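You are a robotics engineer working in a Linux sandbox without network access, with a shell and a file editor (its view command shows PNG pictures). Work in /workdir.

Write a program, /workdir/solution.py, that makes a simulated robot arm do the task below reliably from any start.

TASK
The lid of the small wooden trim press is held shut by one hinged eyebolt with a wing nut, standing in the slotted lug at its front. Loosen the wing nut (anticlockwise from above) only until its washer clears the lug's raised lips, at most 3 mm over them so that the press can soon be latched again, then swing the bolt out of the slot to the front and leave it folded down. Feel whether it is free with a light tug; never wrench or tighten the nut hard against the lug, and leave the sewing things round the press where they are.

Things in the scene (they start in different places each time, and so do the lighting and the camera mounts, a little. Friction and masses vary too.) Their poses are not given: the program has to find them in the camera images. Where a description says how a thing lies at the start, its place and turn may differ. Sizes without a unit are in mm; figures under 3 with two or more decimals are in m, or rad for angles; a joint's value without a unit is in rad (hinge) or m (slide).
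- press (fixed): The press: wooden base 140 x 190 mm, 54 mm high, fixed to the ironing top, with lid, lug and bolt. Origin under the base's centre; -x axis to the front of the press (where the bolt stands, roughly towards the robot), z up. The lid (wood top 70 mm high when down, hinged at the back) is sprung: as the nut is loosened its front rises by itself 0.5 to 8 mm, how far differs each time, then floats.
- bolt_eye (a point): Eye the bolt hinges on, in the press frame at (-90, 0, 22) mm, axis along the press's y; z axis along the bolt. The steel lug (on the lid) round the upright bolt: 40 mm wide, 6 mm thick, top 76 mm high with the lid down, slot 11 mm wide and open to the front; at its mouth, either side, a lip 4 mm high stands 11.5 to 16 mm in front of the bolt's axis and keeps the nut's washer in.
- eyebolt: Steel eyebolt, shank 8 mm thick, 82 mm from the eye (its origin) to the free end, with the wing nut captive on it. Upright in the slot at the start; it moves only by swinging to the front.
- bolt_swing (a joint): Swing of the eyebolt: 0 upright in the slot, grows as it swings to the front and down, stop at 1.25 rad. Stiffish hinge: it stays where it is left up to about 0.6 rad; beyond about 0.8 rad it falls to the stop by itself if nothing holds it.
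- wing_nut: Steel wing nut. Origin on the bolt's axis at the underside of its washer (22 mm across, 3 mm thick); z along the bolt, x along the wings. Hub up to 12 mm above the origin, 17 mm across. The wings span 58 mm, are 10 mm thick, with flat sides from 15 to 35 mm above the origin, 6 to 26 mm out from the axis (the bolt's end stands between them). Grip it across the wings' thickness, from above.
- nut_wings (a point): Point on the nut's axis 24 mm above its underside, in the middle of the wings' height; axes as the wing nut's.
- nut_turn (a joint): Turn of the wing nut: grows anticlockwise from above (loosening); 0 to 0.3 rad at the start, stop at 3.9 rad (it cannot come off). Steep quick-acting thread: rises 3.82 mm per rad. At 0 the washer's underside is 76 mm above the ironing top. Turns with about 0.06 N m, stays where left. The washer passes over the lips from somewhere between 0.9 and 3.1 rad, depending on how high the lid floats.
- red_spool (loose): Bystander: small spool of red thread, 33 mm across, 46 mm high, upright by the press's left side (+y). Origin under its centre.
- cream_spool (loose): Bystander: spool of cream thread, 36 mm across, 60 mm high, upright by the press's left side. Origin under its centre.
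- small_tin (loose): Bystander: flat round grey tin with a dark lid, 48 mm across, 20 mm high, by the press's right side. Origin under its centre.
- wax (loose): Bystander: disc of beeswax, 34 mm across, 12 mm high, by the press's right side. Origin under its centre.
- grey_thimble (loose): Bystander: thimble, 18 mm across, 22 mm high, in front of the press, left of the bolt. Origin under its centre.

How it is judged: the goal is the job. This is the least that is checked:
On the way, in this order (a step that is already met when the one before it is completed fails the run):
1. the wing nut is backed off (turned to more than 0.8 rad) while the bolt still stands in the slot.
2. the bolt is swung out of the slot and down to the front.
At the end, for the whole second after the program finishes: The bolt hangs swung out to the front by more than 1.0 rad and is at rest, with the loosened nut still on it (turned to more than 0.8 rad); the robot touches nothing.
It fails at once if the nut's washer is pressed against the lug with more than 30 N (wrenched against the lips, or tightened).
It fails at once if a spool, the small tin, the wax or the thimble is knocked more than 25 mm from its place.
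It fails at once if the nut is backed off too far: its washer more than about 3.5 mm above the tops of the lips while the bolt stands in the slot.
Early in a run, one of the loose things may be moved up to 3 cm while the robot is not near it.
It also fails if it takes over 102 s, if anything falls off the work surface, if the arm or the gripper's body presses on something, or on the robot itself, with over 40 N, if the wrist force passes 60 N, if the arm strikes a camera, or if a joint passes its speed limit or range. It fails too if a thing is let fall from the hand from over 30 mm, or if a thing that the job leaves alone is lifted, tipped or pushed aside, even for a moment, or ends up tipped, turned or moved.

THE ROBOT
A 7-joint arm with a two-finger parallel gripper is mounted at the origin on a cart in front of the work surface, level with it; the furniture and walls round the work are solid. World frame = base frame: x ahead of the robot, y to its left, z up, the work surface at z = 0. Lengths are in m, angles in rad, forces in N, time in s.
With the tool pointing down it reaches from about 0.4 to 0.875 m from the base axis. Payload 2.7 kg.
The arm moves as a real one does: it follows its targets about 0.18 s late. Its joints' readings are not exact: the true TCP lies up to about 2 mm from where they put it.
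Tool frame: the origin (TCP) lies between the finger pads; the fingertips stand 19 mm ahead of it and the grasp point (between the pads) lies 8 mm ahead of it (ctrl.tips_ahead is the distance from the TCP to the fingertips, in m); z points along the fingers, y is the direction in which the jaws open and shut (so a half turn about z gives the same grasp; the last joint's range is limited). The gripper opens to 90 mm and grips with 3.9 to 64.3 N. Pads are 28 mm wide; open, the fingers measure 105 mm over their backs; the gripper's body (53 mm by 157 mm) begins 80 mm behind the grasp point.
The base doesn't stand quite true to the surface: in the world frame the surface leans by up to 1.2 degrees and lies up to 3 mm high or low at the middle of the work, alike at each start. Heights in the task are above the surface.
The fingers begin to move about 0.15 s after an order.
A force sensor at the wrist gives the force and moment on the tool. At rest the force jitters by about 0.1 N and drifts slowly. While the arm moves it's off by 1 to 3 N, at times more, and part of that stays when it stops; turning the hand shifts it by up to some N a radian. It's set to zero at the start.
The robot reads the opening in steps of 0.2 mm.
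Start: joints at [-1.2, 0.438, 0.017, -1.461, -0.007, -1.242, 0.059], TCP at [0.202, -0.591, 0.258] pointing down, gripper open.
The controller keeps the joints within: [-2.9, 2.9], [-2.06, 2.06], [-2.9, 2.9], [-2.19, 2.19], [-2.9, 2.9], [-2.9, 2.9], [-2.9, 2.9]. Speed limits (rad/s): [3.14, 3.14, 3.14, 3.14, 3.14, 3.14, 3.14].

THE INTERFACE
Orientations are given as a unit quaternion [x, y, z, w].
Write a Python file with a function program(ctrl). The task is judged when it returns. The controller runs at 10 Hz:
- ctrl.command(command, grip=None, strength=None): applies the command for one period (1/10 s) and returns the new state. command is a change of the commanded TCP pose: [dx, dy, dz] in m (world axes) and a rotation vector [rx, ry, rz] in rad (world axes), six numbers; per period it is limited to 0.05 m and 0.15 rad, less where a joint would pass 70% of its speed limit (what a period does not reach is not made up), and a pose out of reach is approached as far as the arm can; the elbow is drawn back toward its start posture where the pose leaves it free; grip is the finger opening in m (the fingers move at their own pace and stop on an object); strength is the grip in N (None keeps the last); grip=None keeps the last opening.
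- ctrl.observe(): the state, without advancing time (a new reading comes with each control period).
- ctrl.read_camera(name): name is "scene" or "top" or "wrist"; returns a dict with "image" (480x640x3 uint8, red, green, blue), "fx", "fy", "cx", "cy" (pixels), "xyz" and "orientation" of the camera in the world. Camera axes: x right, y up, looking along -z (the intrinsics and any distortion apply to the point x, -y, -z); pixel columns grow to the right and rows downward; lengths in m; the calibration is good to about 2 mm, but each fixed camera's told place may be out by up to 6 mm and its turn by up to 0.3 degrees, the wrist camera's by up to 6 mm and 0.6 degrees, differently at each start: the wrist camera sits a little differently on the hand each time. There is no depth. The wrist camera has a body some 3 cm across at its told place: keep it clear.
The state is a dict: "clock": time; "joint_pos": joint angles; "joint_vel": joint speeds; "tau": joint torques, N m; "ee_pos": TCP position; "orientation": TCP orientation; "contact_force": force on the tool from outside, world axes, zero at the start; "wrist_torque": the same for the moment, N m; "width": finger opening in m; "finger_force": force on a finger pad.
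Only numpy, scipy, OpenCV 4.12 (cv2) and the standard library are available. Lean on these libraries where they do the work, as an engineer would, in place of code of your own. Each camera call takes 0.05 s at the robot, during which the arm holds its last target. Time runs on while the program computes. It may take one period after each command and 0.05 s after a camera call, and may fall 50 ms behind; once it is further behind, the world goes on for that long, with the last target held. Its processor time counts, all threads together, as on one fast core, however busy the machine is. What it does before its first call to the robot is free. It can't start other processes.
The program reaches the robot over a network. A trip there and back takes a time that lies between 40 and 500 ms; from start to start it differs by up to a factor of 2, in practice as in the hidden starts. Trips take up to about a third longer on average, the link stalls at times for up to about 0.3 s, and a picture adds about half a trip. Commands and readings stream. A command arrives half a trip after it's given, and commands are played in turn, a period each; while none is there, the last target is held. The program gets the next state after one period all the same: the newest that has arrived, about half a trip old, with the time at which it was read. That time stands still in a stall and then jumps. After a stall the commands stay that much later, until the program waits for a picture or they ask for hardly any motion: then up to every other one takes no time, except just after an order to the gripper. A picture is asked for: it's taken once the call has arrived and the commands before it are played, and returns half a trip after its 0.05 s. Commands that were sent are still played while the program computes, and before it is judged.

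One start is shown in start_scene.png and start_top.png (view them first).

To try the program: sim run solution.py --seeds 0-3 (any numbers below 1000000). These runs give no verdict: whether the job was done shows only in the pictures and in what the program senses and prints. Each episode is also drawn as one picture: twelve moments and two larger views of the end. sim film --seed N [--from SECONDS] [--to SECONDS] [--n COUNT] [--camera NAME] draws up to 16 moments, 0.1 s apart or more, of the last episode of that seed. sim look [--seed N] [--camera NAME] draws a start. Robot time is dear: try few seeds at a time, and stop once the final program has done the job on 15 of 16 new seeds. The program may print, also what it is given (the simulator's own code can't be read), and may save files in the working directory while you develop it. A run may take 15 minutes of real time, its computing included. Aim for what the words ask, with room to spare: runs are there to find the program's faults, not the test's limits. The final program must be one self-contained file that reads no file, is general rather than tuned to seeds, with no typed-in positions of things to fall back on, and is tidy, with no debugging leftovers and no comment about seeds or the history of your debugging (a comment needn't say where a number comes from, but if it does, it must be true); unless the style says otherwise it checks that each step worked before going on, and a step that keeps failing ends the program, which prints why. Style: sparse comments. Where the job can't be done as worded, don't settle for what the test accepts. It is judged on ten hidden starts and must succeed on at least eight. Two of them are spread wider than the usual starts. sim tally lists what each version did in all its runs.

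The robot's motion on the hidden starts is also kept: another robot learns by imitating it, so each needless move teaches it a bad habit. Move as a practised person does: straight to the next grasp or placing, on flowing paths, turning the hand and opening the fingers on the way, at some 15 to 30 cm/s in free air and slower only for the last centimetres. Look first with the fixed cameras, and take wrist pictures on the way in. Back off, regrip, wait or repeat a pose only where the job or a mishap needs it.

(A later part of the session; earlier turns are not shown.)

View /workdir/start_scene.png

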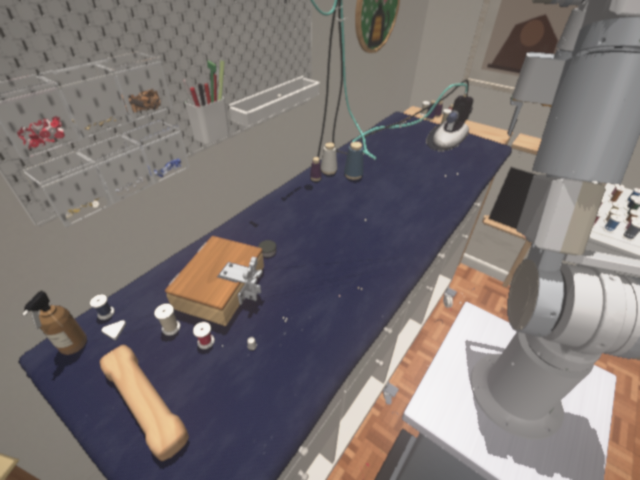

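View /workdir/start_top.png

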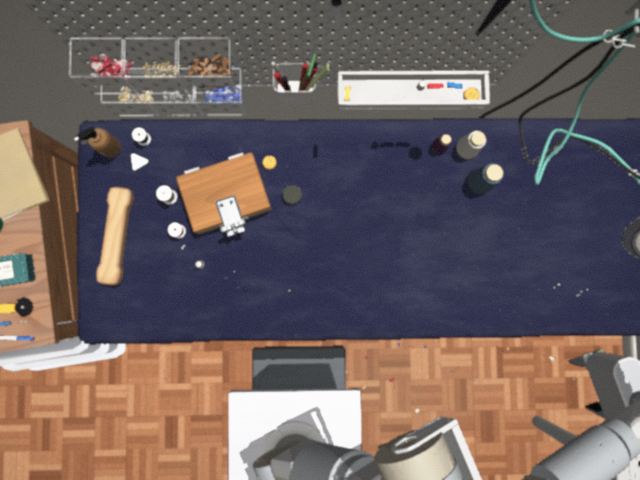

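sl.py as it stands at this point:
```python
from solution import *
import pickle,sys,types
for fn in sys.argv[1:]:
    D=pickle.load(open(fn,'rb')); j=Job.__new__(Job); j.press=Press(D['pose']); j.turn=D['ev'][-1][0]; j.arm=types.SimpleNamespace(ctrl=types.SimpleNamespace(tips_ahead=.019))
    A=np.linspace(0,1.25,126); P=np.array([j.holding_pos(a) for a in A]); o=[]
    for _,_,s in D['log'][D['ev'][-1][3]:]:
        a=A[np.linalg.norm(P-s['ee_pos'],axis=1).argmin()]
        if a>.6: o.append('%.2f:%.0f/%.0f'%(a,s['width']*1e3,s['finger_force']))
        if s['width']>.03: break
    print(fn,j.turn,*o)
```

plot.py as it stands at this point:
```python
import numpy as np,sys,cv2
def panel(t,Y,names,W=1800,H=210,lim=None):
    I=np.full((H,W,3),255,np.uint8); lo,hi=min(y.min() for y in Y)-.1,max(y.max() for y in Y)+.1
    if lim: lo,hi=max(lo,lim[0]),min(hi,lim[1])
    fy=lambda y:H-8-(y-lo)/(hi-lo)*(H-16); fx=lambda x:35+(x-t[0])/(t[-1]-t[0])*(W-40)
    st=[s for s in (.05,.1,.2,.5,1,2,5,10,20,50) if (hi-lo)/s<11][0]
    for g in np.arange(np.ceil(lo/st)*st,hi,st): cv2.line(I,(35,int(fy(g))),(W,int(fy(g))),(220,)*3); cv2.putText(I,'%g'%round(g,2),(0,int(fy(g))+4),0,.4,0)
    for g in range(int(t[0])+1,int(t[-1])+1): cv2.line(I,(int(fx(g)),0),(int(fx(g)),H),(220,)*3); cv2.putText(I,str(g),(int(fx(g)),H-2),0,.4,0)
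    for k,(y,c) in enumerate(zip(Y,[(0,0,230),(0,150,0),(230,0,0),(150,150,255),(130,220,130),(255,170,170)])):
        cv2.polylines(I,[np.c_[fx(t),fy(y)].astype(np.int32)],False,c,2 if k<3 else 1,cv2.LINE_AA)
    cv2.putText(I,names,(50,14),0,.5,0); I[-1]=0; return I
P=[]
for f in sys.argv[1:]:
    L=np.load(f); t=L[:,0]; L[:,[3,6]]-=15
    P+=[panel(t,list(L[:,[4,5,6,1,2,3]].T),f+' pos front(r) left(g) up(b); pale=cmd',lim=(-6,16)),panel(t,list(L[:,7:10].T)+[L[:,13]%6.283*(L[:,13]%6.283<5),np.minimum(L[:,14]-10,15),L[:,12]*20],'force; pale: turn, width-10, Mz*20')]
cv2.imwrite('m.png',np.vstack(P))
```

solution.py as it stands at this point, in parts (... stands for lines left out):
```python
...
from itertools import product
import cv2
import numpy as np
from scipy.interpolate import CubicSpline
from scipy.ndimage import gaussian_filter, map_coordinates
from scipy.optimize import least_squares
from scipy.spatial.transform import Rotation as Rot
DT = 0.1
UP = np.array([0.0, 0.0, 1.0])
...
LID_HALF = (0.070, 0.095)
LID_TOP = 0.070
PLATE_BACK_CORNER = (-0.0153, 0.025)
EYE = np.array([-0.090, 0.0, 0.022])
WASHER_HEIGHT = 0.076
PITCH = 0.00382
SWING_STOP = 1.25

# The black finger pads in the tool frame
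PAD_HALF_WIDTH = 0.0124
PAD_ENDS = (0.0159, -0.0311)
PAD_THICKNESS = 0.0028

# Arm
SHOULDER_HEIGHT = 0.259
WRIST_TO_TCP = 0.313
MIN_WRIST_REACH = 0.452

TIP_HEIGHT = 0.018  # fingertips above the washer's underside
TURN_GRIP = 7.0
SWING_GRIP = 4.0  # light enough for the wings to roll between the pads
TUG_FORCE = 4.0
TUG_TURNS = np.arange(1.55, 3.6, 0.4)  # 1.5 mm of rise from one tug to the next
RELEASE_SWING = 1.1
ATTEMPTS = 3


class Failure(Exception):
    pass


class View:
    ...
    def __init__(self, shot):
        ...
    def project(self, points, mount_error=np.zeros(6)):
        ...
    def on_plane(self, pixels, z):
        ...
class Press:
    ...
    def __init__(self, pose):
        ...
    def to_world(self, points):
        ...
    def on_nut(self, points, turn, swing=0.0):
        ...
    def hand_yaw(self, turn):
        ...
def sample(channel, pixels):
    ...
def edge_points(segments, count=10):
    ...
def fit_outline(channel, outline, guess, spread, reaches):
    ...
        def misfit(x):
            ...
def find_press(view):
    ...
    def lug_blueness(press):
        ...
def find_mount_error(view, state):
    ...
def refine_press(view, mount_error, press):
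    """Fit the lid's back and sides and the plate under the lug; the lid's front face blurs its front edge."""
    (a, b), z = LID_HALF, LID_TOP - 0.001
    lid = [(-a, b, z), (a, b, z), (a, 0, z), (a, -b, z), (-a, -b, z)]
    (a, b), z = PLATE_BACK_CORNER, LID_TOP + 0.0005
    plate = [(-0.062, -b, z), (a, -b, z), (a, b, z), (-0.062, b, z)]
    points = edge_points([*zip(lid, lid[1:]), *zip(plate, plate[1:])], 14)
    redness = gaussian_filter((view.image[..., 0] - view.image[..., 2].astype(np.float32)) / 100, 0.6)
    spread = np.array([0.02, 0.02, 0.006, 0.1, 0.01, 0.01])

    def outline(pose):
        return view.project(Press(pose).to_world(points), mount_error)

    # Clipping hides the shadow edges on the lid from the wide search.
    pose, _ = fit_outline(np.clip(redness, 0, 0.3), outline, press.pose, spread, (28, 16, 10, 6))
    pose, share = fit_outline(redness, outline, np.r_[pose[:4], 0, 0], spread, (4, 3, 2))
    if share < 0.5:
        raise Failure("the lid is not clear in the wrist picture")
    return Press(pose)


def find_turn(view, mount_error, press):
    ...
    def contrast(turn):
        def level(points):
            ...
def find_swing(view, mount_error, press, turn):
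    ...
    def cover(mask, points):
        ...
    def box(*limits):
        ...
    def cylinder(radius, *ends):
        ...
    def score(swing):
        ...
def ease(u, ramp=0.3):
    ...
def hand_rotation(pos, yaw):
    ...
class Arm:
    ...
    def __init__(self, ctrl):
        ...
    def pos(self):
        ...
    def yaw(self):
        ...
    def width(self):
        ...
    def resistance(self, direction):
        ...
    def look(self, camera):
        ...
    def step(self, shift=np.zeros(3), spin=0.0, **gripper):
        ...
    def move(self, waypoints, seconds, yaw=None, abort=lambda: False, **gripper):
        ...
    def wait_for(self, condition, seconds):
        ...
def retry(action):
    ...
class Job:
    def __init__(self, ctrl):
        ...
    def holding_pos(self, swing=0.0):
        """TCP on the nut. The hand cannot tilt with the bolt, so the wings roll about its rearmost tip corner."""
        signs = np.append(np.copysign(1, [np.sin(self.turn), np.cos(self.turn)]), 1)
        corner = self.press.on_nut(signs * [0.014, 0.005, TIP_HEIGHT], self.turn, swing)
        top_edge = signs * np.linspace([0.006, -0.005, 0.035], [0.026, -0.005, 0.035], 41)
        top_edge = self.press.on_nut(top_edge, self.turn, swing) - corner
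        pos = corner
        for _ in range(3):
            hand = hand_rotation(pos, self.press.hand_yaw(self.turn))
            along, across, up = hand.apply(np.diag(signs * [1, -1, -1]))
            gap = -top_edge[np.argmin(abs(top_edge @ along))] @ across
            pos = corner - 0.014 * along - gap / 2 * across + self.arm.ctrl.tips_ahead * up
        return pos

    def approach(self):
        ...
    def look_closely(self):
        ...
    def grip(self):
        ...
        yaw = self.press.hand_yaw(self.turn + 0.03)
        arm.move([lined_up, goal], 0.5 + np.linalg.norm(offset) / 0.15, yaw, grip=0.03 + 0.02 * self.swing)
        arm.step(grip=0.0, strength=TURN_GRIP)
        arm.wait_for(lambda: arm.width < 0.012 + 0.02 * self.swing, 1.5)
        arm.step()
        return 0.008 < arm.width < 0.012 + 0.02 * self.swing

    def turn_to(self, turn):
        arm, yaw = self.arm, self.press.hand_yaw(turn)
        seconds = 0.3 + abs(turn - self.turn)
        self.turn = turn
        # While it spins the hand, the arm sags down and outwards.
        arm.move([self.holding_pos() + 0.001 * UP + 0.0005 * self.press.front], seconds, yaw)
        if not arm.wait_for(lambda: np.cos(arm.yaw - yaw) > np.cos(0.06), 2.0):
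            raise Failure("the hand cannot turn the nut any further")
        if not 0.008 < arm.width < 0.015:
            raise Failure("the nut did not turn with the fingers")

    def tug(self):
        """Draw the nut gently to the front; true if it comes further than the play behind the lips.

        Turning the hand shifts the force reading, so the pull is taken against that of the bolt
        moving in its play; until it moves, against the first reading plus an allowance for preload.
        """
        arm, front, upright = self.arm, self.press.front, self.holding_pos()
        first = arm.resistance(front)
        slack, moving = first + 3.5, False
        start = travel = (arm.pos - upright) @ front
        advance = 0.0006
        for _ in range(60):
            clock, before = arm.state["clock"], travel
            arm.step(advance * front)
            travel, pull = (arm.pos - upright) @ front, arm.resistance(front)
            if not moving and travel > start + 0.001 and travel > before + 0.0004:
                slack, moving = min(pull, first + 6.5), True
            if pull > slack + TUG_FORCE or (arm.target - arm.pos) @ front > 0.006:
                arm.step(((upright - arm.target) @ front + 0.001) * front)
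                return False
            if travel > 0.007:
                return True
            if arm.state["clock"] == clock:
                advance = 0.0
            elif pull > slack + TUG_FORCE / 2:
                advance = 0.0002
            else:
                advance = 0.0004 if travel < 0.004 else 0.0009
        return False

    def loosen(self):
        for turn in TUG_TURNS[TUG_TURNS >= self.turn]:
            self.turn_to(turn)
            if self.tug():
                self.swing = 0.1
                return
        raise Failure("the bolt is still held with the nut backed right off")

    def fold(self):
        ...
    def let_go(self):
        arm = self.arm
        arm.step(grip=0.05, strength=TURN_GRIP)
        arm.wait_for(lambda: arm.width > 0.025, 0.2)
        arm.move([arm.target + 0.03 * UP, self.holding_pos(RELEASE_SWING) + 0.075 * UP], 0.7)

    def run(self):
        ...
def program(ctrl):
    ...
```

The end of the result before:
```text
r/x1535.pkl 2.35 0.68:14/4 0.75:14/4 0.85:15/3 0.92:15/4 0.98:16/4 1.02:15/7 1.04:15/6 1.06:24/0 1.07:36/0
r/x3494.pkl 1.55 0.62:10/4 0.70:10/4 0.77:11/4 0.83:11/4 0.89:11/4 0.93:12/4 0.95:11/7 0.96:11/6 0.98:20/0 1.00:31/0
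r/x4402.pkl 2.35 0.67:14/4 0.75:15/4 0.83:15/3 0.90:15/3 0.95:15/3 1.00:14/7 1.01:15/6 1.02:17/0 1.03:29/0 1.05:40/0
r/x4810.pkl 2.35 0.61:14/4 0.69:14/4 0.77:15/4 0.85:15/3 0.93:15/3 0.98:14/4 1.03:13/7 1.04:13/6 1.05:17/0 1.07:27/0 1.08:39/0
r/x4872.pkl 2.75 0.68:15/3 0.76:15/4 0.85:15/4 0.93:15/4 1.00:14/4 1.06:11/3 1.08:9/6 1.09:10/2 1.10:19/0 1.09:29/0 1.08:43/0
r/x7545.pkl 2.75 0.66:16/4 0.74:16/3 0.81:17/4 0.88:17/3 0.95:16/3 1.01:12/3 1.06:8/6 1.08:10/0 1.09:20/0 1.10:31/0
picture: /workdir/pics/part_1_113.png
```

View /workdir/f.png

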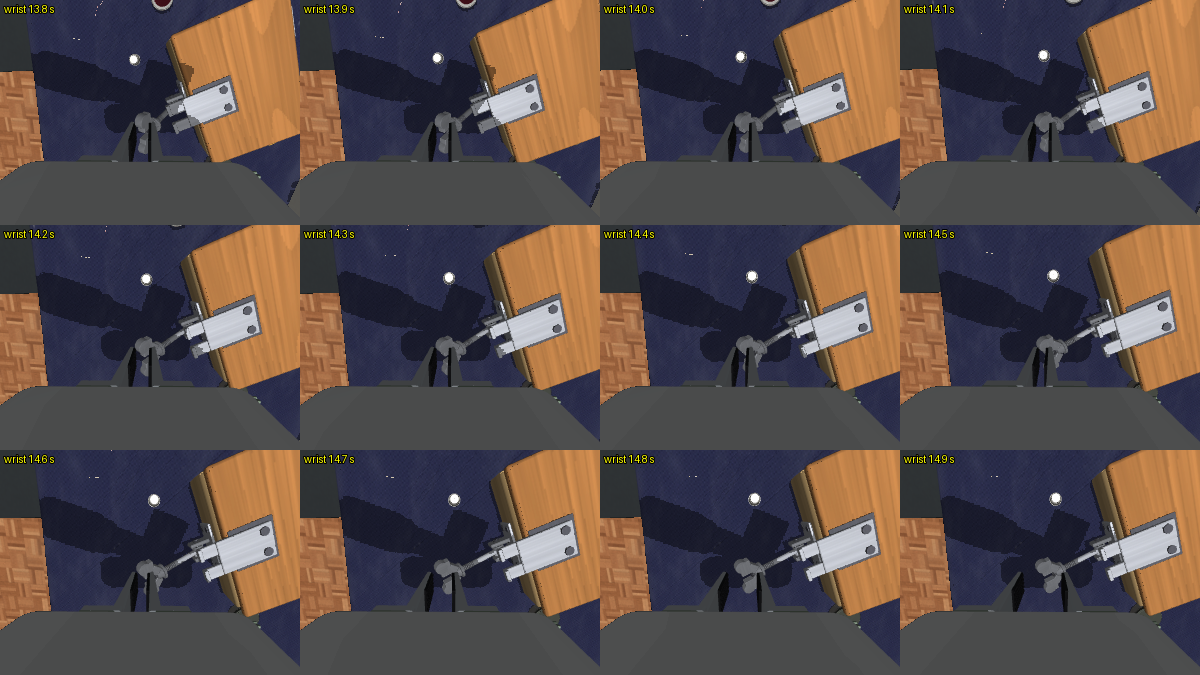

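```bash
cd /workdir; python3 - <<'E'
s=open('solution.py').read()
def R(a,b):
    global s
    assert s.count(a)==1,a
    s=s.replace(a,b)
R("RELEASE_SWING = 1.1\n","RELEASE_SWING = 1.15\n")
R("arm.step(grip=0.05, strength=TURN_GRIP)","arm.step(grip=0.05)")
R("        corner = self.press.on_nut(signs * [0.014, 0.005, TIP_HEIGHT]","        tip_height = TIP_HEIGHT - 0.003 * swing * np.cos(self.turn) ** 2\n        corner = self.press.on_nut(signs * [0.014, 0.005, tip_height]")
R("    return Press(pose)\n","    pose[:3] -= LID_FIT_BIAS * Press(pose).left\n    return Press(pose)\n")
R("PAD_THICKNESS = 0.0028\n","PAD_THICKNESS = 0.0028\n\nLID_FIT_BIAS = 0.001  # the wrist picture puts the press this far left of where the fingers find it\n")
R("def turn_to(self, turn):","def turn_to(self, turn, forward):")
R("0.0005 * self.press.front","forward * self.press.front")
R("the arm sags down and outwards.","the arm sags a little.")
R('''        for turn in TUG_TURNS[TUG_TURNS >= self.turn]:
            self.turn_to(turn)
''','''        forward = 0.0004
        for turn in TUG_TURNS[TUG_TURNS >= self.turn]:
            self.turn_to(turn, forward)
''')
R('''                return
        raise Failure("the bolt is still''','''                return
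            forward = -0.0007  # takes the washer off the lips again
        raise Failure("the bolt is still''')
R("arm.step(((upright - arm.target) @ front + 0.001) * front)","arm.step((upright - arm.target) @ front * front)")
open('solution.py','w').write(s)
E
mv r/* old
(cat solution.py; echo 'TUG_TURNS=np.array([3.15,3.55])'; cat dbg.py) > ta.py; sim run ta.py --seeds 107 | grep -v 'drawn\|printed'; python3 sl.py r/*.pkl
(cat solution.py; cat <<'E'
_f=Job.fold; _n=[]
def fold(s):
    global RELEASE_SWING
    RELEASE_SWING=1.15 if _n else .45; _n.append(1); _f(s); RELEASE_SWING=1.15
Job.fold=fold
E
cat dbg.py) > tb.py; sim run tb.py --seeds 116 | grep -v 'drawn\|printed'; python3 an.py r/*.pkl;  python3 plot.py r/*.npy
```

View /workdir/m.png

```text
seed 107: ran (13.92 s)
  peaks (forces smoothed over 0.04 s; joint_speed as a share of its limit): {'wrist_N': 14.83, 'joint_speed': 0.36}
    0.97 0.90 0.92 swing 1.25 Done: the bolt is folded down, with the nut at about 3.15 rad.
    x9268 bolt [ 0.424 -0.07   0.101] yaw 0.12 t0 0.18 [(3.15, True)] q7 -1.89 1.24 q4 -2.14
1 run
r/x9268.pkl 3.15 0.69:9/3 0.79:6/3 0.87:4/3 0.94:3/4 1.02:2/3 1.08:1/0 1.12:1/0 1.13:1/0 1.14:9/0 1.14:21/0 1.14:32/0
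seed 116: ran (23.48 s)
  peaks (forces smoothed over 0.04 s; joint_speed as a share of its limit): {'wrist_N': 16.64, 'joint_speed': 0.32}
    1.00 0.80 0.92 swing 0.40 swing 1.25 Done: the bolt is folded down, with the nut at about 3.15 rad.
    x4872 bolt [0.576 0.082 0.101] yaw 0.14 t0 0.00 [(1.55, False), (1.95, False), (2.35, False), (2.75, False), (3.15, True)] q7 -1.57 1.65 q4 -1.97
1 run
r/x4872.pkl rise 11.9 over -3.9 turn 3.15 seen 3.00 | held dF 11.1 x 1.5; held dF 8.2 x 2.2; held dF 9.5 x 1.8; held dF 10.1 x 1.7; free dF 3.7 x 7.3; peak pull 13.5
r/x9268.pkl rise 4.6 over 3.4 turn 3.15 seen 2.85 | free dF 2.9 x 7.5; peak pull 4.0
```

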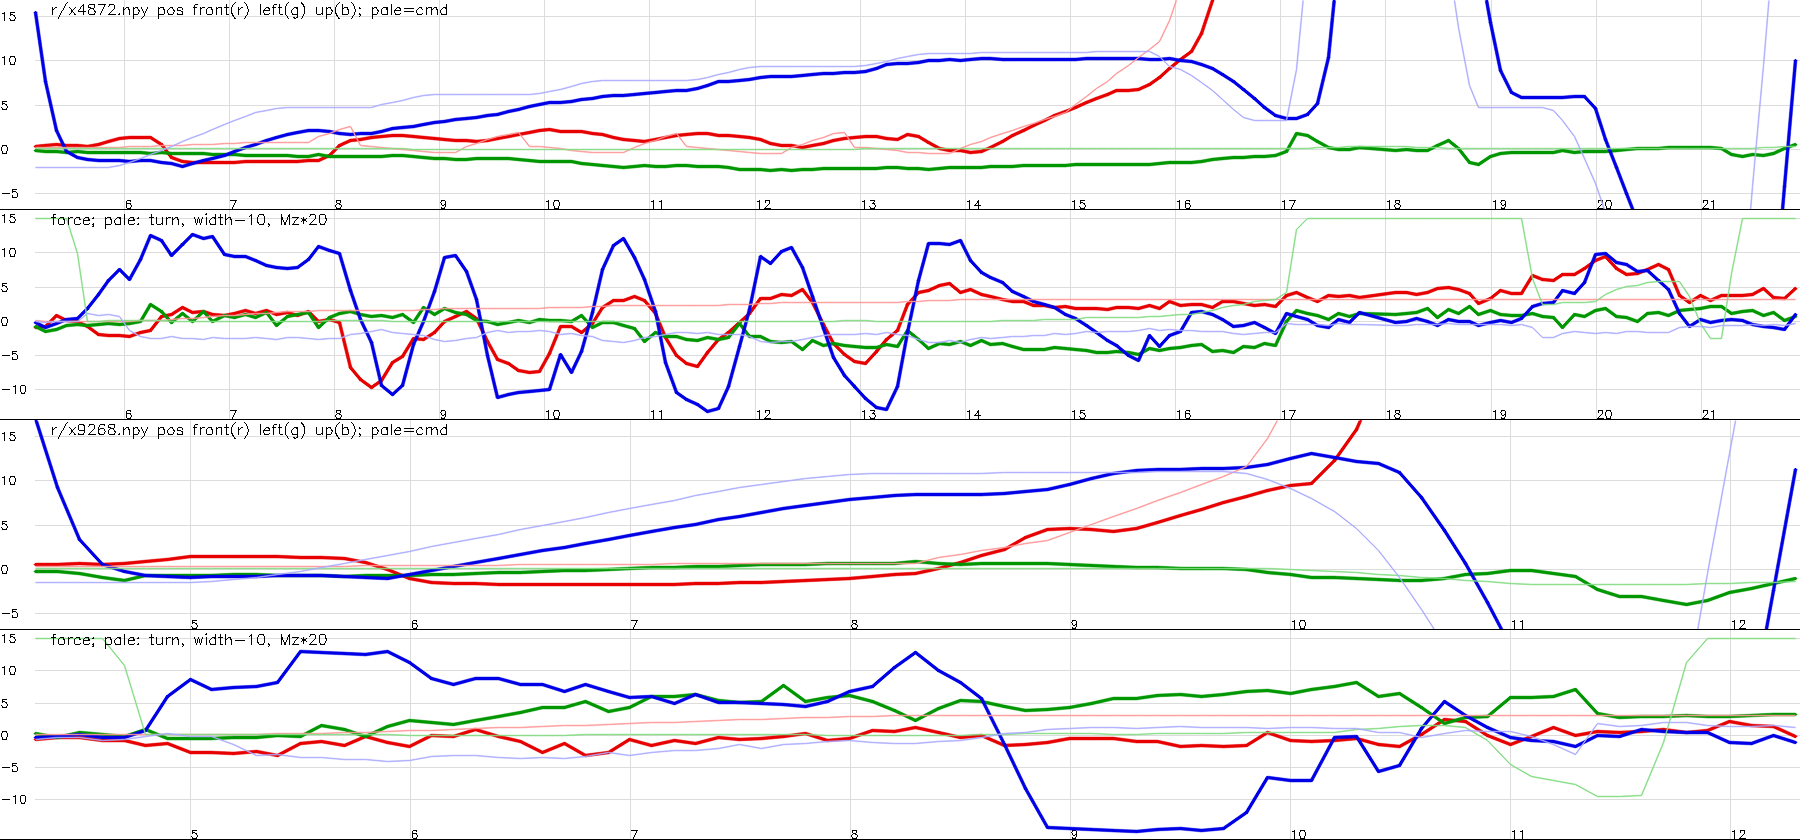

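```bash
cd /workdir; python3 - <<'E'
s=open('solution.py').read()
a="            arm.step(advance * front)\n"
assert a in s
s=s.replace(a,"""            # The arm rides up as it pulls; dipping keeps the pads from creeping up the wings.
            dip = np.clip(arm.target[2] - upright[2] + 0.002, 0, 0.6 * advance)
            arm.step(advance * front - dip * UP)
""")
open('solution.py','w').write(s)
E
rm r/*; (cat solution.py; echo 'TUG_TURNS=np.array([3.15,3.55])'; cat dbg.py) > ta.py; sim run ta.py --seeds 107 | grep -v 'drawn\|printed';cat solution.py dbg.py > t.py; sim run t.py --seeds 111,114 | grep -v 'drawn\|printed'; python3 sl.py r/*.pkl; python3 an.py r/*.pkl;  python3 plot.py r/*.npy
```

View /workdir/m.png

```text
seed 107: ran (14.11 s)
  peaks (forces smoothed over 0.04 s; joint_speed as a share of its limit): {'wrist_N': 15.43, 'joint_speed': 0.36}
    0.97 0.90 0.92 swing 1.25 Done: the bolt is folded down, with the nut at about 3.15 rad.
    x9268 bolt [ 0.424 -0.07   0.101] yaw 0.12 t0 0.18 [(3.15, True)] q7 -1.90 1.24 q4 -2.14
1 run
seed 111: ran (11.93 s)
  peaks (forces smoothed over 0.04 s; joint_speed as a share of its limit): {'wrist_N': 13.88, 'joint_speed': 0.31}
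    0.97 0.77 0.91 swing 1.25 Done: the bolt is folded down, with the nut at about 1.55 rad.
    x9444 bolt [ 0.395 -0.157  0.102] yaw -0.09 t0 0.27 [(1.55, True)] q7 -0.30 1.23 q4 -2.14
seed 114: ran (15.47 s)
  peaks (forces smoothed over 0.04 s; joint_speed as a share of its limit): {'wrist_N': 16.86, 'joint_speed': 0.33}
    1.00 0.85 0.88 swing 1.25 Done: the bolt is folded down, with the nut at about 2.35 rad.
    x1535 bolt [ 0.405 -0.213  0.099] yaw 0.15 t0 0.01 [(1.55, False), (1.95, False), (2.35, True)] q7 -1.51 0.98 q4 -2.13
2 run
r/x1535.pkl 2.35 0.65:14/3 0.75:14/3 0.84:15/3 0.94:15/4 1.02:15/3 1.09:15/3 1.13:15/3 1.15:15/3 1.16:24/0 1.16:35/0
r/x9268.pkl 3.15 0.66:13/3 0.76:9/3 0.85:7/3 0.93:6/4 1.01:5/4 1.08:4/3 1.12:1/0 1.14:1/0 1.15:9/0 1.15:20/0 1.16:32/0
r/x9444.pkl 1.55 0.63:10/4 0.72:10/4 0.81:10/4 0.89:10/4 0.97:10/4 1.05:10/4 1.09:10/4 1.14:10/4 1.15:11/1 1.14:20/0 1.14:32/0
r/x1535.pkl rise 5.4 over -0.4 turn 2.35 seen 2.30 | held dF 9.6 x 1.4; held dF 8.0 x 1.7; free dF 5.9 x 8.0; peak pull 12.8
r/x9268.pkl rise 4.4 over 3.7 turn 3.15 seen 2.85 | free dF 3.0 x 7.4; peak pull 3.5
r/x9444.pkl rise -1.3 over 3.2 turn 1.55 seen 2.20 | free dF 1.3 x 7.9; peak pull 3.7
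```

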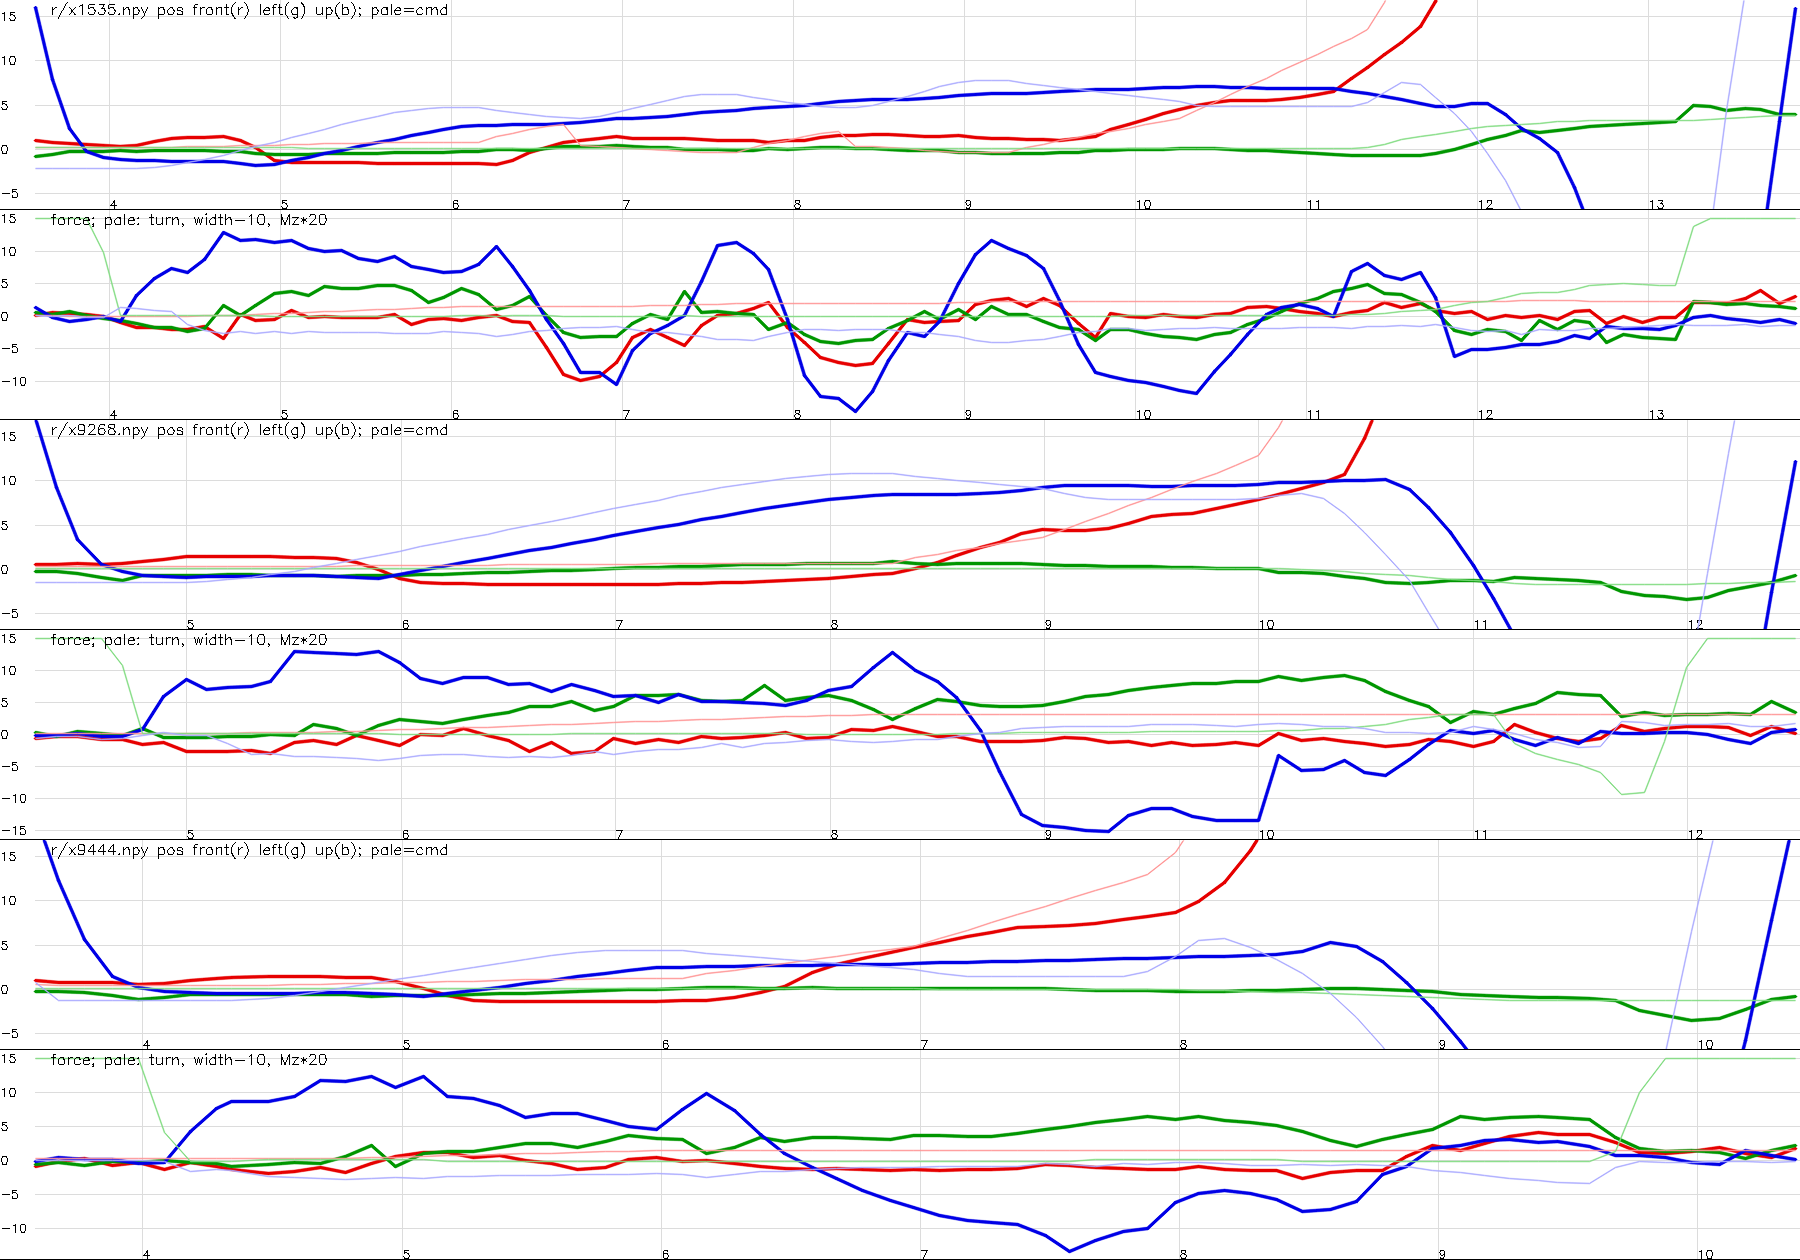

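```bash
cd /workdir; python3 - <<'E'
s=open('solution.py').read()
def R(a,b):
    global s
    assert s.count(a)==1,a
    s=s.replace(a,b)
R("upright[2] + 0.002, 0","upright[2] + 0.0013, 0")
R("            if pull > slack + TUG_FORCE or (arm.target - arm.pos) @ front > 0.006:","            stalled = travel < PLAY and (arm.target - arm.pos) @ front > 0.006\n            if pull > slack + TUG_FORCE or stalled:")
R("travel > 0.007","travel > PLAY + 0.002"); R("travel < 0.004","travel < PLAY")
R("TUG_FORCE = 4.0\n","TUG_FORCE = 4.0\nPLAY = 0.004  # the most that the hand comes forward while the lips hold the washer\n")
open('solution.py','w').write(s)
E
rm r/*; cat solution.py dbg.py > t.py; sim run t.py --seeds 200-203 | grep -v 'drawn\|printed'; python3 sl.py r/*.pkl; python3 an.py r/*.pkl; cat solution.py
```

```text
seed 200: ran (17.57 s)
  peaks (forces smoothed over 0.04 s; joint_speed as a share of its limit): {'wrist_N': 14.98, 'joint_speed': 0.33}
    1.00 0.89 0.91 swing 1.25 Done: the bolt is folded down, with the nut at about 2.75 rad.
    x1710 bolt [0.41  0.112 0.104] yaw -0.38 t0 0.13 [(1.55, False), (1.95, False), (2.35, False), (2.75, True)] q7 -0.46 2.18 q4 -2.14
seed 201: ran (16.32 s)
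  peaks (forces smoothed over 0.04 s; joint_speed as a share of its limit): {'wrist_N': 16.08, 'joint_speed': 0.31}
    1.00 0.72 0.93 swing 1.25 Done: the bolt is folded down, with the nut at about 1.95 rad.
    x2370 bolt [0.554 0.008 0.1  ] yaw -0.04 t0 0.06 [(1.55, False), (1.95, True)] q7 -0.26 1.64 q4 -2.03
seed 202: ran (14.67 s)
  peaks (forces smoothed over 0.04 s; joint_speed as a share of its limit): {'wrist_N': 13.56, 'joint_speed': 0.33}
    1.00 0.93 0.93 swing 1.25 Done: the bolt is folded down, with the nut at about 1.95 rad.
    x9612 bolt [ 0.507 -0.05   0.1  ] yaw 0.01 t0 0.00 [(1.55, False), (1.95, True)] q7 -0.45 1.53 q4 -2.13
seed 203: ran (16.67 s)
  peaks (forces smoothed over 0.04 s; joint_speed as a share of its limit): {'wrist_N': 13.99, 'joint_speed': 0.32}
    0.96 0.77 0.94 swing 1.25 Done: the bolt is folded down, with the nut at about 2.35 rad.
    x5208 bolt [0.543 0.019 0.1  ] yaw -0.20 t0 0.04 [(1.55, False), (1.95, False), (2.35, True)] q7 -0.47 1.83 q4 -2.06
4 run
r/x1710.pkl 2.75 0.61:14/4 0.72:14/4 0.81:14/4 0.90:14/3 0.98:11/3 1.06:8/4 1.11:8/4 1.13:8/4 1.15:12/0 1.16:23/0 1.16:36/0
r/x2370.pkl 1.95 0.66:13/3 0.73:13/3 0.81:13/3 0.89:14/3 0.96:14/3 1.03:14/4 1.08:14/3 1.10:15/3 1.12:15/2 1.13:24/0 1.13:36/0
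r/x5208.pkl 2.35 0.65:14/5 0.74:15/5 0.82:15/5 0.89:16/5 0.97:16/5 1.01:17/4 1.04:17/4 1.05:18/1 1.05:27/0 1.07:39/0
r/x9612.pkl 1.95 0.67:12/4 0.75:12/4 0.83:12/4 0.91:13/4 0.97:13/3 1.02:13/3 1.05:13/3 1.06:13/3 1.07:17/0 1.09:29/0 1.11:40/0
r/x1710.pkl rise 8.3 over -1.8 turn 2.75 seen 2.70 | held dF 10.1 x 0.7; held dF 8.9 x 1.0; held dF 9.1 x 1.5; free dF 4.5 x 6.8; peak pull 12.5
r/x2370.pkl rise 2.6 over 0.8 turn 1.95 seen 1.95 | held dF 11.8 x 1.9; free dF 4.2 x 6.7; peak pull 11.8
r/x5208.pkl rise 5.5 over -0.5 turn 2.35 seen 2.35 | held dF 9.7 x 1.2; held dF 8.2 x 2.4; free dF 4.3 x 6.3; peak pull 9.3
r/x9612.pkl rise 3.2 over 0.2 turn 1.95 seen 1.95 | held dF 9.6 x 1.3; free dF 2.7 x 7.4; peak pull 10.7
"""Unlatch the trim press: back the wing nut off until it is just free, then fold the bolt down."""
from itertools import product

import cv2
import numpy as np
from scipy.interpolate import CubicSpline
from scipy.ndimage import gaussian_filter, map_coordinates
from scipy.optimize import least_squares
from scipy.spatial.transform import Rotation as Rot

DT = 0.1
UP = np.array([0.0, 0.0, 1.0])

# Press, in its own frame
LID_HALF = (0.070, 0.095)
LID_TOP = 0.070
PLATE_BACK_CORNER = (-0.0153, 0.025)
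EYE = np.array([-0.090, 0.0, 0.022])
WASHER_HEIGHT = 0.076
PITCH = 0.00382
SWING_STOP = 1.25

# The black finger pads in the tool frame
PAD_HALF_WIDTH = 0.0124
PAD_ENDS = (0.0159, -0.0311)
PAD_THICKNESS = 0.0028

LID_FIT_BIAS = 0.001  # the wrist picture puts the press this far left of where the fingers find it

# Arm
SHOULDER_HEIGHT = 0.259
WRIST_TO_TCP = 0.313
MIN_WRIST_REACH = 0.452

TIP_HEIGHT = 0.018  # fingertips above the washer's underside
TURN_GRIP = 7.0
SWING_GRIP = 4.0  # light enough for the wings to roll between the pads
TUG_FORCE = 4.0
PLAY = 0.004  # the most that the hand comes forward while the lips hold the washer
TUG_TURNS = np.arange(1.55, 3.6, 0.4)  # 1.5 mm of rise from one tug to the next
RELEASE_SWING = 1.15
ATTEMPTS = 3


class Failure(Exception):
    pass


class View:
    """A picture and its pinhole model (x right, y down, z ahead)."""

    def __init__(self, shot):
        self.image = shot["image"]
        self.focal = np.array([shot["fx"], shot["fy"]])
        self.centre = np.array([shot["cx"], shot["cy"]])
        self.pos = np.array(shot["xyz"])
        self.axes = Rot.from_quat(shot["orientation"]).as_matrix() * [1, -1, -1]

    def project(self, points, mount_error=np.zeros(6)):
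        q = (points - self.pos) @ self.axes
        q = (q - mount_error[:3]) @ Rot.from_rotvec(mount_error[3:]).as_matrix()
        return q[..., :2] / q[..., 2:] * self.focal + self.centre

    def on_plane(self, pixels, z):
        rays = np.c_[(pixels - self.centre) / self.focal, np.ones(len(pixels))] @ self.axes.T
        return self.pos + rays * (z - self.pos[2]) / rays[:, 2:]


class Press:
    """Pose of the press: x, y, z, yaw and two small lean angles."""

    def __init__(self, pose):
        self.pose = pose
        self.yaw = pose[3]
        self.axes = (Rot.from_rotvec([*pose[4:], 0]) * Rot.from_rotvec(self.yaw * UP)).as_matrix()
        self.front = -self.axes[:, 0]
        self.left = self.axes[:, 1]

    def to_world(self, points):
        return points @ self.axes.T + self.pose[:3]

    def on_nut(self, points, turn, swing=0.0):
        """World places of points given in the nut's frame."""
        points = Rot.from_rotvec((turn - np.pi / 2) * UP).apply(points)
        points += (WASHER_HEIGHT + PITCH * turn - EYE[2]) * UP
        return self.to_world(Rot.from_rotvec([0, -swing, 0]).apply(points) + EYE)

    def hand_yaw(self, turn):
        return self.yaw - np.pi / 2 + turn


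def sample(channel, pixels):
    return map_coordinates(channel, [pixels[..., 1], pixels[..., 0]], order=1, mode="nearest")


def edge_points(segments, count=10):
    """Points along the segments, each paired with one slightly further on."""
    segments = np.array(segments)
    start, span = segments[:, :1], segments[:, 1:] - segments[:, :1]
    along = np.linspace(0.12, 0.88, count)[:, None]
    return np.stack([(start + span * u).reshape(-1, 3) for u in (along, along + 0.01)])


def fit_outline(channel, outline, guess, spread, reaches):
    """Fit outline(x), running clockwise round a region that is high in the channel, to its edges.

    Returns x and the share of the outline that ends up on an edge.
    """
    x = guess
    for reach in reaches:
        points, ahead = outline(x)
        inward = (ahead - points)[:, ::-1] * [-1, 1]
        inward /= np.linalg.norm(inward, axis=1, keepdims=True)
        offsets = np.arange(-reach, reach + 0.01, 0.25)
        scan = points[:, None] + inward[:, None] * offsets[:, None]
        rise = sample(channel, scan + 0.8 * inward[:, None]) - sample(channel, scan - 0.8 * inward[:, None])
        best = offsets[rise.argmax(axis=1)]
        seen = (rise.max(axis=1) > 0.12) & (abs(best) < reach)
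        edges = points + inward * best[:, None]

        def misfit(x):
            return ((outline(x)[0] - edges) * inward).sum(axis=1)[seen]

        x = least_squares(lambda x: np.r_[misfit(x), 0.7 * (x - guess) / spread], x,
                          x_scale=spread, loss="soft_l1", f_scale=0.5, max_nfev=12).x
    return x, np.sum(abs(misfit(x)) < 1.2) / len(points)


def find_press(view):
    """Rough pose from above: the wooden rectangle of the lid's size, with the steel lug at its front."""
    hsv = cv2.cvtColor(view.image, cv2.COLOR_RGB2HSV)
    wood = cv2.inRange(hsv, (3, 70, 50), (26, 255, 255))
    candidates = []
    for size in (3, 9, 17):
        kernel = cv2.getStructuringElement(cv2.MORPH_ELLIPSE, (size, size))
        mask = cv2.morphologyEx(wood, cv2.MORPH_OPEN, kernel)
        for contour in cv2.findContours(mask, cv2.RETR_LIST, cv2.CHAIN_APPROX_SIMPLE)[0]:
            if cv2.contourArea(contour) > 1500:
                outline_mm = 1000 * view.on_plane(contour[:, 0], LID_TOP)[:, :2]
                centre, (a, b), angle = cv2.minAreaRect(outline_mm.astype(np.float32))
                error = np.abs(np.sort([a, b]) / 2000 - LID_HALF).sum()
                candidates.append((error, centre, np.radians(angle + 90 * (a > b))))
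    if not candidates or min(candidates)[0] > 0.015:
        raise Failure("the press is not in the top picture")
    _, (x, y), yaw = min(candidates)

    def lug_blueness(press):
        lug = np.linspace([-0.06, 0, WASHER_HEIGHT], [-0.04, 0, WASHER_HEIGHT], 8)
        pixels = view.project(press.to_world(lug))
        return np.mean(sample(view.image[..., 2] - view.image[..., 0].astype(float), pixels))

    yaws = (yaw + np.array([0, np.pi])) % (2 * np.pi) - np.pi
    return max((Press(np.array([x / 1000, y / 1000, 0, a, 0, 0])) for a in yaws), key=lug_blueness)


def find_mount_error(view, state):
    """How the wrist camera sits off its told pose, from where the finger pads appear."""
    h, (tip, root) = PAD_HALF_WIDTH, PAD_ENDS
    segments = []
    for side in (1, -1):
        face, back = side * state["width"] / 2, side * (state["width"] / 2 + PAD_THICKNESS)
        pad = [[(h, back, root), (h, back, tip)], [(h, face, tip), (-h, face, tip)],
               [(-h, face, tip), (-h, face, root)], [(-h, back, root), (h, back, root)]]
        segments += [segment[::-side] for segment in pad]
    points = edge_points(segments) @ Rot.from_quat(state["orientation"]).as_matrix().T + state["ee_pos"]
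    darkness = gaussian_filter(-np.log(view.image.max(axis=2) + np.float32(30)), 0.6)
    for reach in (14, 20, 8):
        error, share = fit_outline(darkness, lambda x: view.project(points, x), np.zeros(6),
                                   np.repeat([0.003, 0.005], 3), (reach, 8, 4, 2))
        if share > 0.8:
            return error
    raise Failure("the finger pads are not clear in the wrist picture")


def refine_press(view, mount_error, press):
    """Fit the lid's back and sides and the plate under the lug; the lid's front face blurs its front edge."""
    (a, b), z = LID_HALF, LID_TOP - 0.001
    lid = [(-a, b, z), (a, b, z), (a, 0, z), (a, -b, z), (-a, -b, z)]
    (a, b), z = PLATE_BACK_CORNER, LID_TOP + 0.0005
    plate = [(-0.062, -b, z), (a, -b, z), (a, b, z), (-0.062, b, z)]
    points = edge_points([*zip(lid, lid[1:]), *zip(plate, plate[1:])], 14)
    redness = gaussian_filter((view.image[..., 0] - view.image[..., 2].astype(np.float32)) / 100, 0.6)
    spread = np.array([0.02, 0.02, 0.006, 0.1, 0.01, 0.01])

    def outline(pose):
        return view.project(Press(pose).to_world(points), mount_error)

    # Clipping hides the shadow edges on the lid from the wide search.
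    pose, _ = fit_outline(np.clip(redness, 0, 0.3), outline, press.pose, spread, (28, 16, 10, 6))
    pose, share = fit_outline(redness, outline, np.r_[pose[:4], 0, 0], spread, (4, 3, 2))
    if share < 0.5:
        raise Failure("the lid is not clear in the wrist picture")
    pose[:3] -= LID_FIT_BIAS * Press(pose).left
    return Press(pose)


def find_turn(view, mount_error, press):
    """Turn of the nut, from the wing that stands out against the cloth."""
    side = np.linspace([-0.016, 0.005, 0.033], [-0.026, 0.005, 0.031], 8)
    red = np.log(view.image[..., 0] + np.float32(30))

    def contrast(turn):
        def level(points):
            return sample(red, view.project(press.on_nut(points, turn), mount_error)).mean()

        return sum(level(side * [1, 0.8 * s, 1]) - level(side * [1, 1.2 * s, 1]) for s in (1, -1))

    turn = max(np.arange(-0.2, 0.5, 0.015), key=contrast)
    if contrast(turn) < 0.2:
        raise Failure("the wing nut is not clear in the wrist picture")
    return float(np.clip(turn, 0, 0.3))


def find_swing(view, mount_error, press, turn):
    """Of the swings where the bolt can rest, the one whose silhouette covers most steel and least cloth."""
    def cover(mask, points):
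        pixels = view.project(points, mount_error).round().astype(np.int32)
        cv2.fillConvexPoly(mask, cv2.convexHull(pixels), 1)

    def box(*limits):
        return np.array(list(product(*limits)))

    def cylinder(radius, *ends):
        return np.array([(radius * np.cos(a), radius * np.sin(a), z)
                         for a in np.arange(8) * np.pi / 4 for z in ends])

    fixed = np.zeros(view.image.shape[:2], np.uint8)
    cover(fixed, press.to_world(box((-0.108, -0.07), (-0.022, 0.022), (0.01, 0.088))))
    cover(fixed, press.to_world(box((-0.072, 0.07), (-0.095, 0.095), (0, 0.08))))
    wing_profile = [(0.008, 0.010), (0.026, 0.018), (0.028, 0.028), (0.020, 0.034)]
    wings = np.vstack([box((-x, x), (-0.005, 0.005), [z]) for x, z in wing_profile])
    parts = [cylinder(0.004, -0.055, 0.02), cylinder(0.011, 0, 0.003), cylinder(0.0085, 0, 0.012), wings]
    greyness = (view.image[..., 0] + np.float32(5)) / (view.image[..., 2] + np.float32(5))
    ground = box(np.linspace(-0.17, -0.1, 6), np.linspace(-0.08, 0.08, 10), [0])
    lug = box(np.linspace(-0.075, -0.04, 6), (-0.01, 0, 0.01), [0.08])
    cloth, steel = (np.median(sample(greyness, view.project(press.to_world(p), mount_error))) for p in (ground, lug))

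    def score(swing):
        mask = np.zeros_like(fixed)
        for part in parts:
            cover(mask, press.on_nut(part, turn, swing))
        return np.sign(greyness[mask > fixed] - (cloth + steel) / 2).sum()

    return max([*np.arange(0, 0.75, 0.1), SWING_STOP], key=score)


def ease(u, ramp=0.3):
    """Progress at time share u: smooth start, steady middle, smooth stop."""
    t = np.linspace(0, 1, 201)
    speed = np.sin(np.pi / 2 * np.minimum(1, np.minimum(t, 1 - t) / ramp))
    return np.interp(u, t, np.cumsum(speed) / speed.sum())


def hand_rotation(pos, yaw):
    """Pointing down, but leaning the wrist away from the base where the elbow would run out of bend."""
    radius = np.hypot(*pos[:2])
    wrist_height = pos[2] + WRIST_TO_TCP - SHOULDER_HEIGHT
    shortfall = np.sqrt(max(0, MIN_WRIST_REACH ** 2 - wrist_height ** 2)) - radius
    lean = np.arcsin(np.clip(1.05 * shortfall / WRIST_TO_TCP, 0, 0.6))
    return Rot.from_rotvec(lean * np.cross(UP, pos) / radius) * Rot.from_euler("xz", [np.pi, yaw])


class Arm:
    """Keeps the commanded position and yaw of the hand, and the newest state."""

    def __init__(self, ctrl):
        self.ctrl = ctrl
        self.state = ctrl.observe()
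        self.target = self.pos
        self.target_yaw = self.yaw
        self.rotation = Rot.from_quat(self.state["orientation"])

    @property
    def pos(self):
        return np.array(self.state["ee_pos"])

    @property
    def yaw(self):
        x, y, _ = Rot.from_quat(self.state["orientation"]).apply([1, 0, 0])
        return np.arctan2(y, x)

    @property
    def width(self):
        return self.state["width"]

    def resistance(self, direction):
        return -np.dot(self.state["contact_force"], direction)

    def look(self, camera):
        return View(self.ctrl.read_camera(camera))

    def step(self, shift=np.zeros(3), spin=0.0, **gripper):
        self.target = self.target + shift
        self.target_yaw += spin
        before, self.rotation = self.rotation, hand_rotation(self.target, self.target_yaw)
        self.state = self.ctrl.command([*shift, *(self.rotation * before.inv()).as_rotvec()], **gripper)

    def move(self, waypoints, seconds, yaw=None, abort=lambda: False, **gripper):
        points = np.array([self.target, *waypoints])
        knots = np.r_[0, np.cumsum(np.linalg.norm(np.diff(points, axis=0), axis=1) + 1e-6)]
        path = CubicSpline(knots / knots[-1], points, bc_type="natural")
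        yaws = (self.target_yaw, self.target_yaw if yaw is None else yaw)
        for u in ease(np.linspace(0, 1, round(seconds / DT) + 1)[1:]):
            self.step(path(u) - self.target, np.interp(u, (0, 1), yaws) - self.target_yaw, **gripper)
            gripper = {}
            if abort():
                self.step(self.pos - self.target)
                return

    def wait_for(self, condition, seconds):
        for _ in range(round(seconds / DT)):
            if condition():
                return True
            self.step()
        return condition()


def retry(action):
    for attempts_left in reversed(range(ATTEMPTS)):
        try:
            return action()
        except Failure:
            if not attempts_left:
                raise


class Job:
    def __init__(self, ctrl):
        self.arm = arm = Arm(ctrl)
        self.press = retry(lambda: find_press(arm.look("top")))
        self.mount_error = retry(lambda: find_mount_error(arm.look("wrist"), arm.state))
        self.turn = 0.15
        self.swing = 0.0

    def holding_pos(self, swing=0.0):
        """TCP on the nut. The hand cannot tilt with the bolt, so the wings roll about its rearmost tip corner."""
        signs = np.append(np.copysign(1, [np.sin(self.turn), np.cos(self.turn)]), 1)
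        tip_height = TIP_HEIGHT - 0.003 * swing * np.cos(self.turn) ** 2
        corner = self.press.on_nut(signs * [0.014, 0.005, tip_height], self.turn, swing)
        top_edge = signs * np.linspace([0.006, -0.005, 0.035], [0.026, -0.005, 0.035], 41)
        top_edge = self.press.on_nut(top_edge, self.turn, swing) - corner
        pos = corner
        for _ in range(3):
            hand = hand_rotation(pos, self.press.hand_yaw(self.turn))
            along, across, up = hand.apply(np.diag(signs * [1, -1, -1]))
            gap = -top_edge[np.argmin(abs(top_edge @ along))] @ across
            pos = corner - 0.014 * along - gap / 2 * across + self.arm.ctrl.tips_ahead * up
        return pos

    def approach(self):
        arm = self.arm
        above = self.holding_pos() + 0.07 * UP
        midway = (arm.target + above) / 2
        midway[:2] *= max(1, 0.48 / np.hypot(*midway[:2]))
        seconds = np.linalg.norm(above - arm.target) / 0.22
        arm.move([midway, above], seconds, self.press.hand_yaw(self.turn))
        retry(self.look_closely)

    def look_closely(self):
        view = self.arm.look("wrist")
        self.press = refine_press(view, self.mount_error, self.press)
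        self.turn = find_turn(view, self.mount_error, self.press)

    def grip(self):
        arm = self.arm
        goal = self.holding_pos(self.swing)
        offset = arm.target - goal
        lined_up = goal + offset * [0.15, 0.15, 0.5]
        # A little ahead of the wings, so that closing the jaws does not tighten the nut.
        yaw = self.press.hand_yaw(self.turn + 0.03)
        arm.move([lined_up, goal], 0.5 + np.linalg.norm(offset) / 0.15, yaw, grip=0.03 + 0.02 * self.swing)
        arm.step(grip=0.0, strength=TURN_GRIP)
        arm.wait_for(lambda: arm.width < 0.012 + 0.02 * self.swing, 1.5)
        arm.step()
        return 0.008 < arm.width < 0.012 + 0.02 * self.swing

    def turn_to(self, turn, forward):
        arm, yaw = self.arm, self.press.hand_yaw(turn)
        seconds = 0.3 + abs(turn - self.turn)
        self.turn = turn
        # While it spins the hand, the arm sags a little.
        arm.move([self.holding_pos() + 0.001 * UP + forward * self.press.front], seconds, yaw)
        if not arm.wait_for(lambda: np.cos(arm.yaw - yaw) > np.cos(0.06), 2.0):
            raise Failure("the hand cannot turn the nut any further")
        if not 0.008 < arm.width < 0.015:
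            raise Failure("the nut did not turn with the fingers")

    def tug(self):
        """Draw the nut gently to the front; true if it comes further than the play behind the lips.

        Turning the hand shifts the force reading, so the pull is taken against that of the bolt
        moving in its play; until it moves, against the first reading plus an allowance for preload.
        """
        arm, front, upright = self.arm, self.press.front, self.holding_pos()
        first = arm.resistance(front)
        slack, moving = first + 3.5, False
        start = travel = (arm.pos - upright) @ front
        advance = 0.0006
        for _ in range(60):
            clock, before = arm.state["clock"], travel
            # The arm rides up as it pulls; dipping keeps the pads from creeping up the wings.
            dip = np.clip(arm.target[2] - upright[2] + 0.0013, 0, 0.6 * advance)
            arm.step(advance * front - dip * UP)
            travel, pull = (arm.pos - upright) @ front, arm.resistance(front)
            if not moving and travel > start + 0.001 and travel > before + 0.0004:
                slack, moving = min(pull, first + 6.5), True
            stalled = travel < PLAY and (arm.target - arm.pos) @ front > 0.006
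            if pull > slack + TUG_FORCE or stalled:
                arm.step((upright - arm.target) @ front * front)
                return False
            if travel > PLAY + 0.002:
                return True
            if arm.state["clock"] == clock:
                advance = 0.0
            elif pull > slack + TUG_FORCE / 2:
                advance = 0.0002
            else:
                advance = 0.0004 if travel < PLAY else 0.0009
        return False

    def loosen(self):
        forward = 0.0004
        for turn in TUG_TURNS[TUG_TURNS >= self.turn]:
            self.turn_to(turn, forward)
            if self.tug():
                self.swing = 0.1
                return
            forward = -0.0007  # takes the washer off the lips again
        raise Failure("the bolt is still held with the nut backed right off")

    def fold(self):
        arm, front = self.arm, self.press.front
        limit = arm.resistance(front) + 12
        arc = [self.holding_pos(swing) for swing in np.linspace(self.swing, RELEASE_SWING, 8)[1:]]
        arm.move(arc, 0.6 + RELEASE_SWING - self.swing, abort=lambda: arm.resistance(front) > limit,
                 grip=0.0, strength=SWING_GRIP)

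    def let_go(self):
        arm = self.arm
        arm.step(grip=0.05)
        arm.wait_for(lambda: arm.width > 0.025, 0.2)
        arm.move([arm.target + 0.03 * UP, self.holding_pos(RELEASE_SWING) + 0.075 * UP], 0.7)

    def run(self):
        self.approach()
        for _ in range(ATTEMPTS):
            try:
                gripped = self.grip()
                if gripped:
                    if self.swing < 0.15:
                        self.loosen()
                    self.fold()
            finally:
                self.let_go()
            self.swing = find_swing(self.arm.look("wrist"), self.mount_error, self.press, self.turn)
            if self.swing == SWING_STOP:
                print(f"Done: the bolt is folded down, with the nut at about {self.turn:.2f} rad.")
                return
        raise Failure("the bolt did not fold down" if gripped else "the fingers did not close on the wings")


def program(ctrl):
    try:
        Job(ctrl).run()
    except Failure as failure:
        print(f"Stopped: {failure}.")
```

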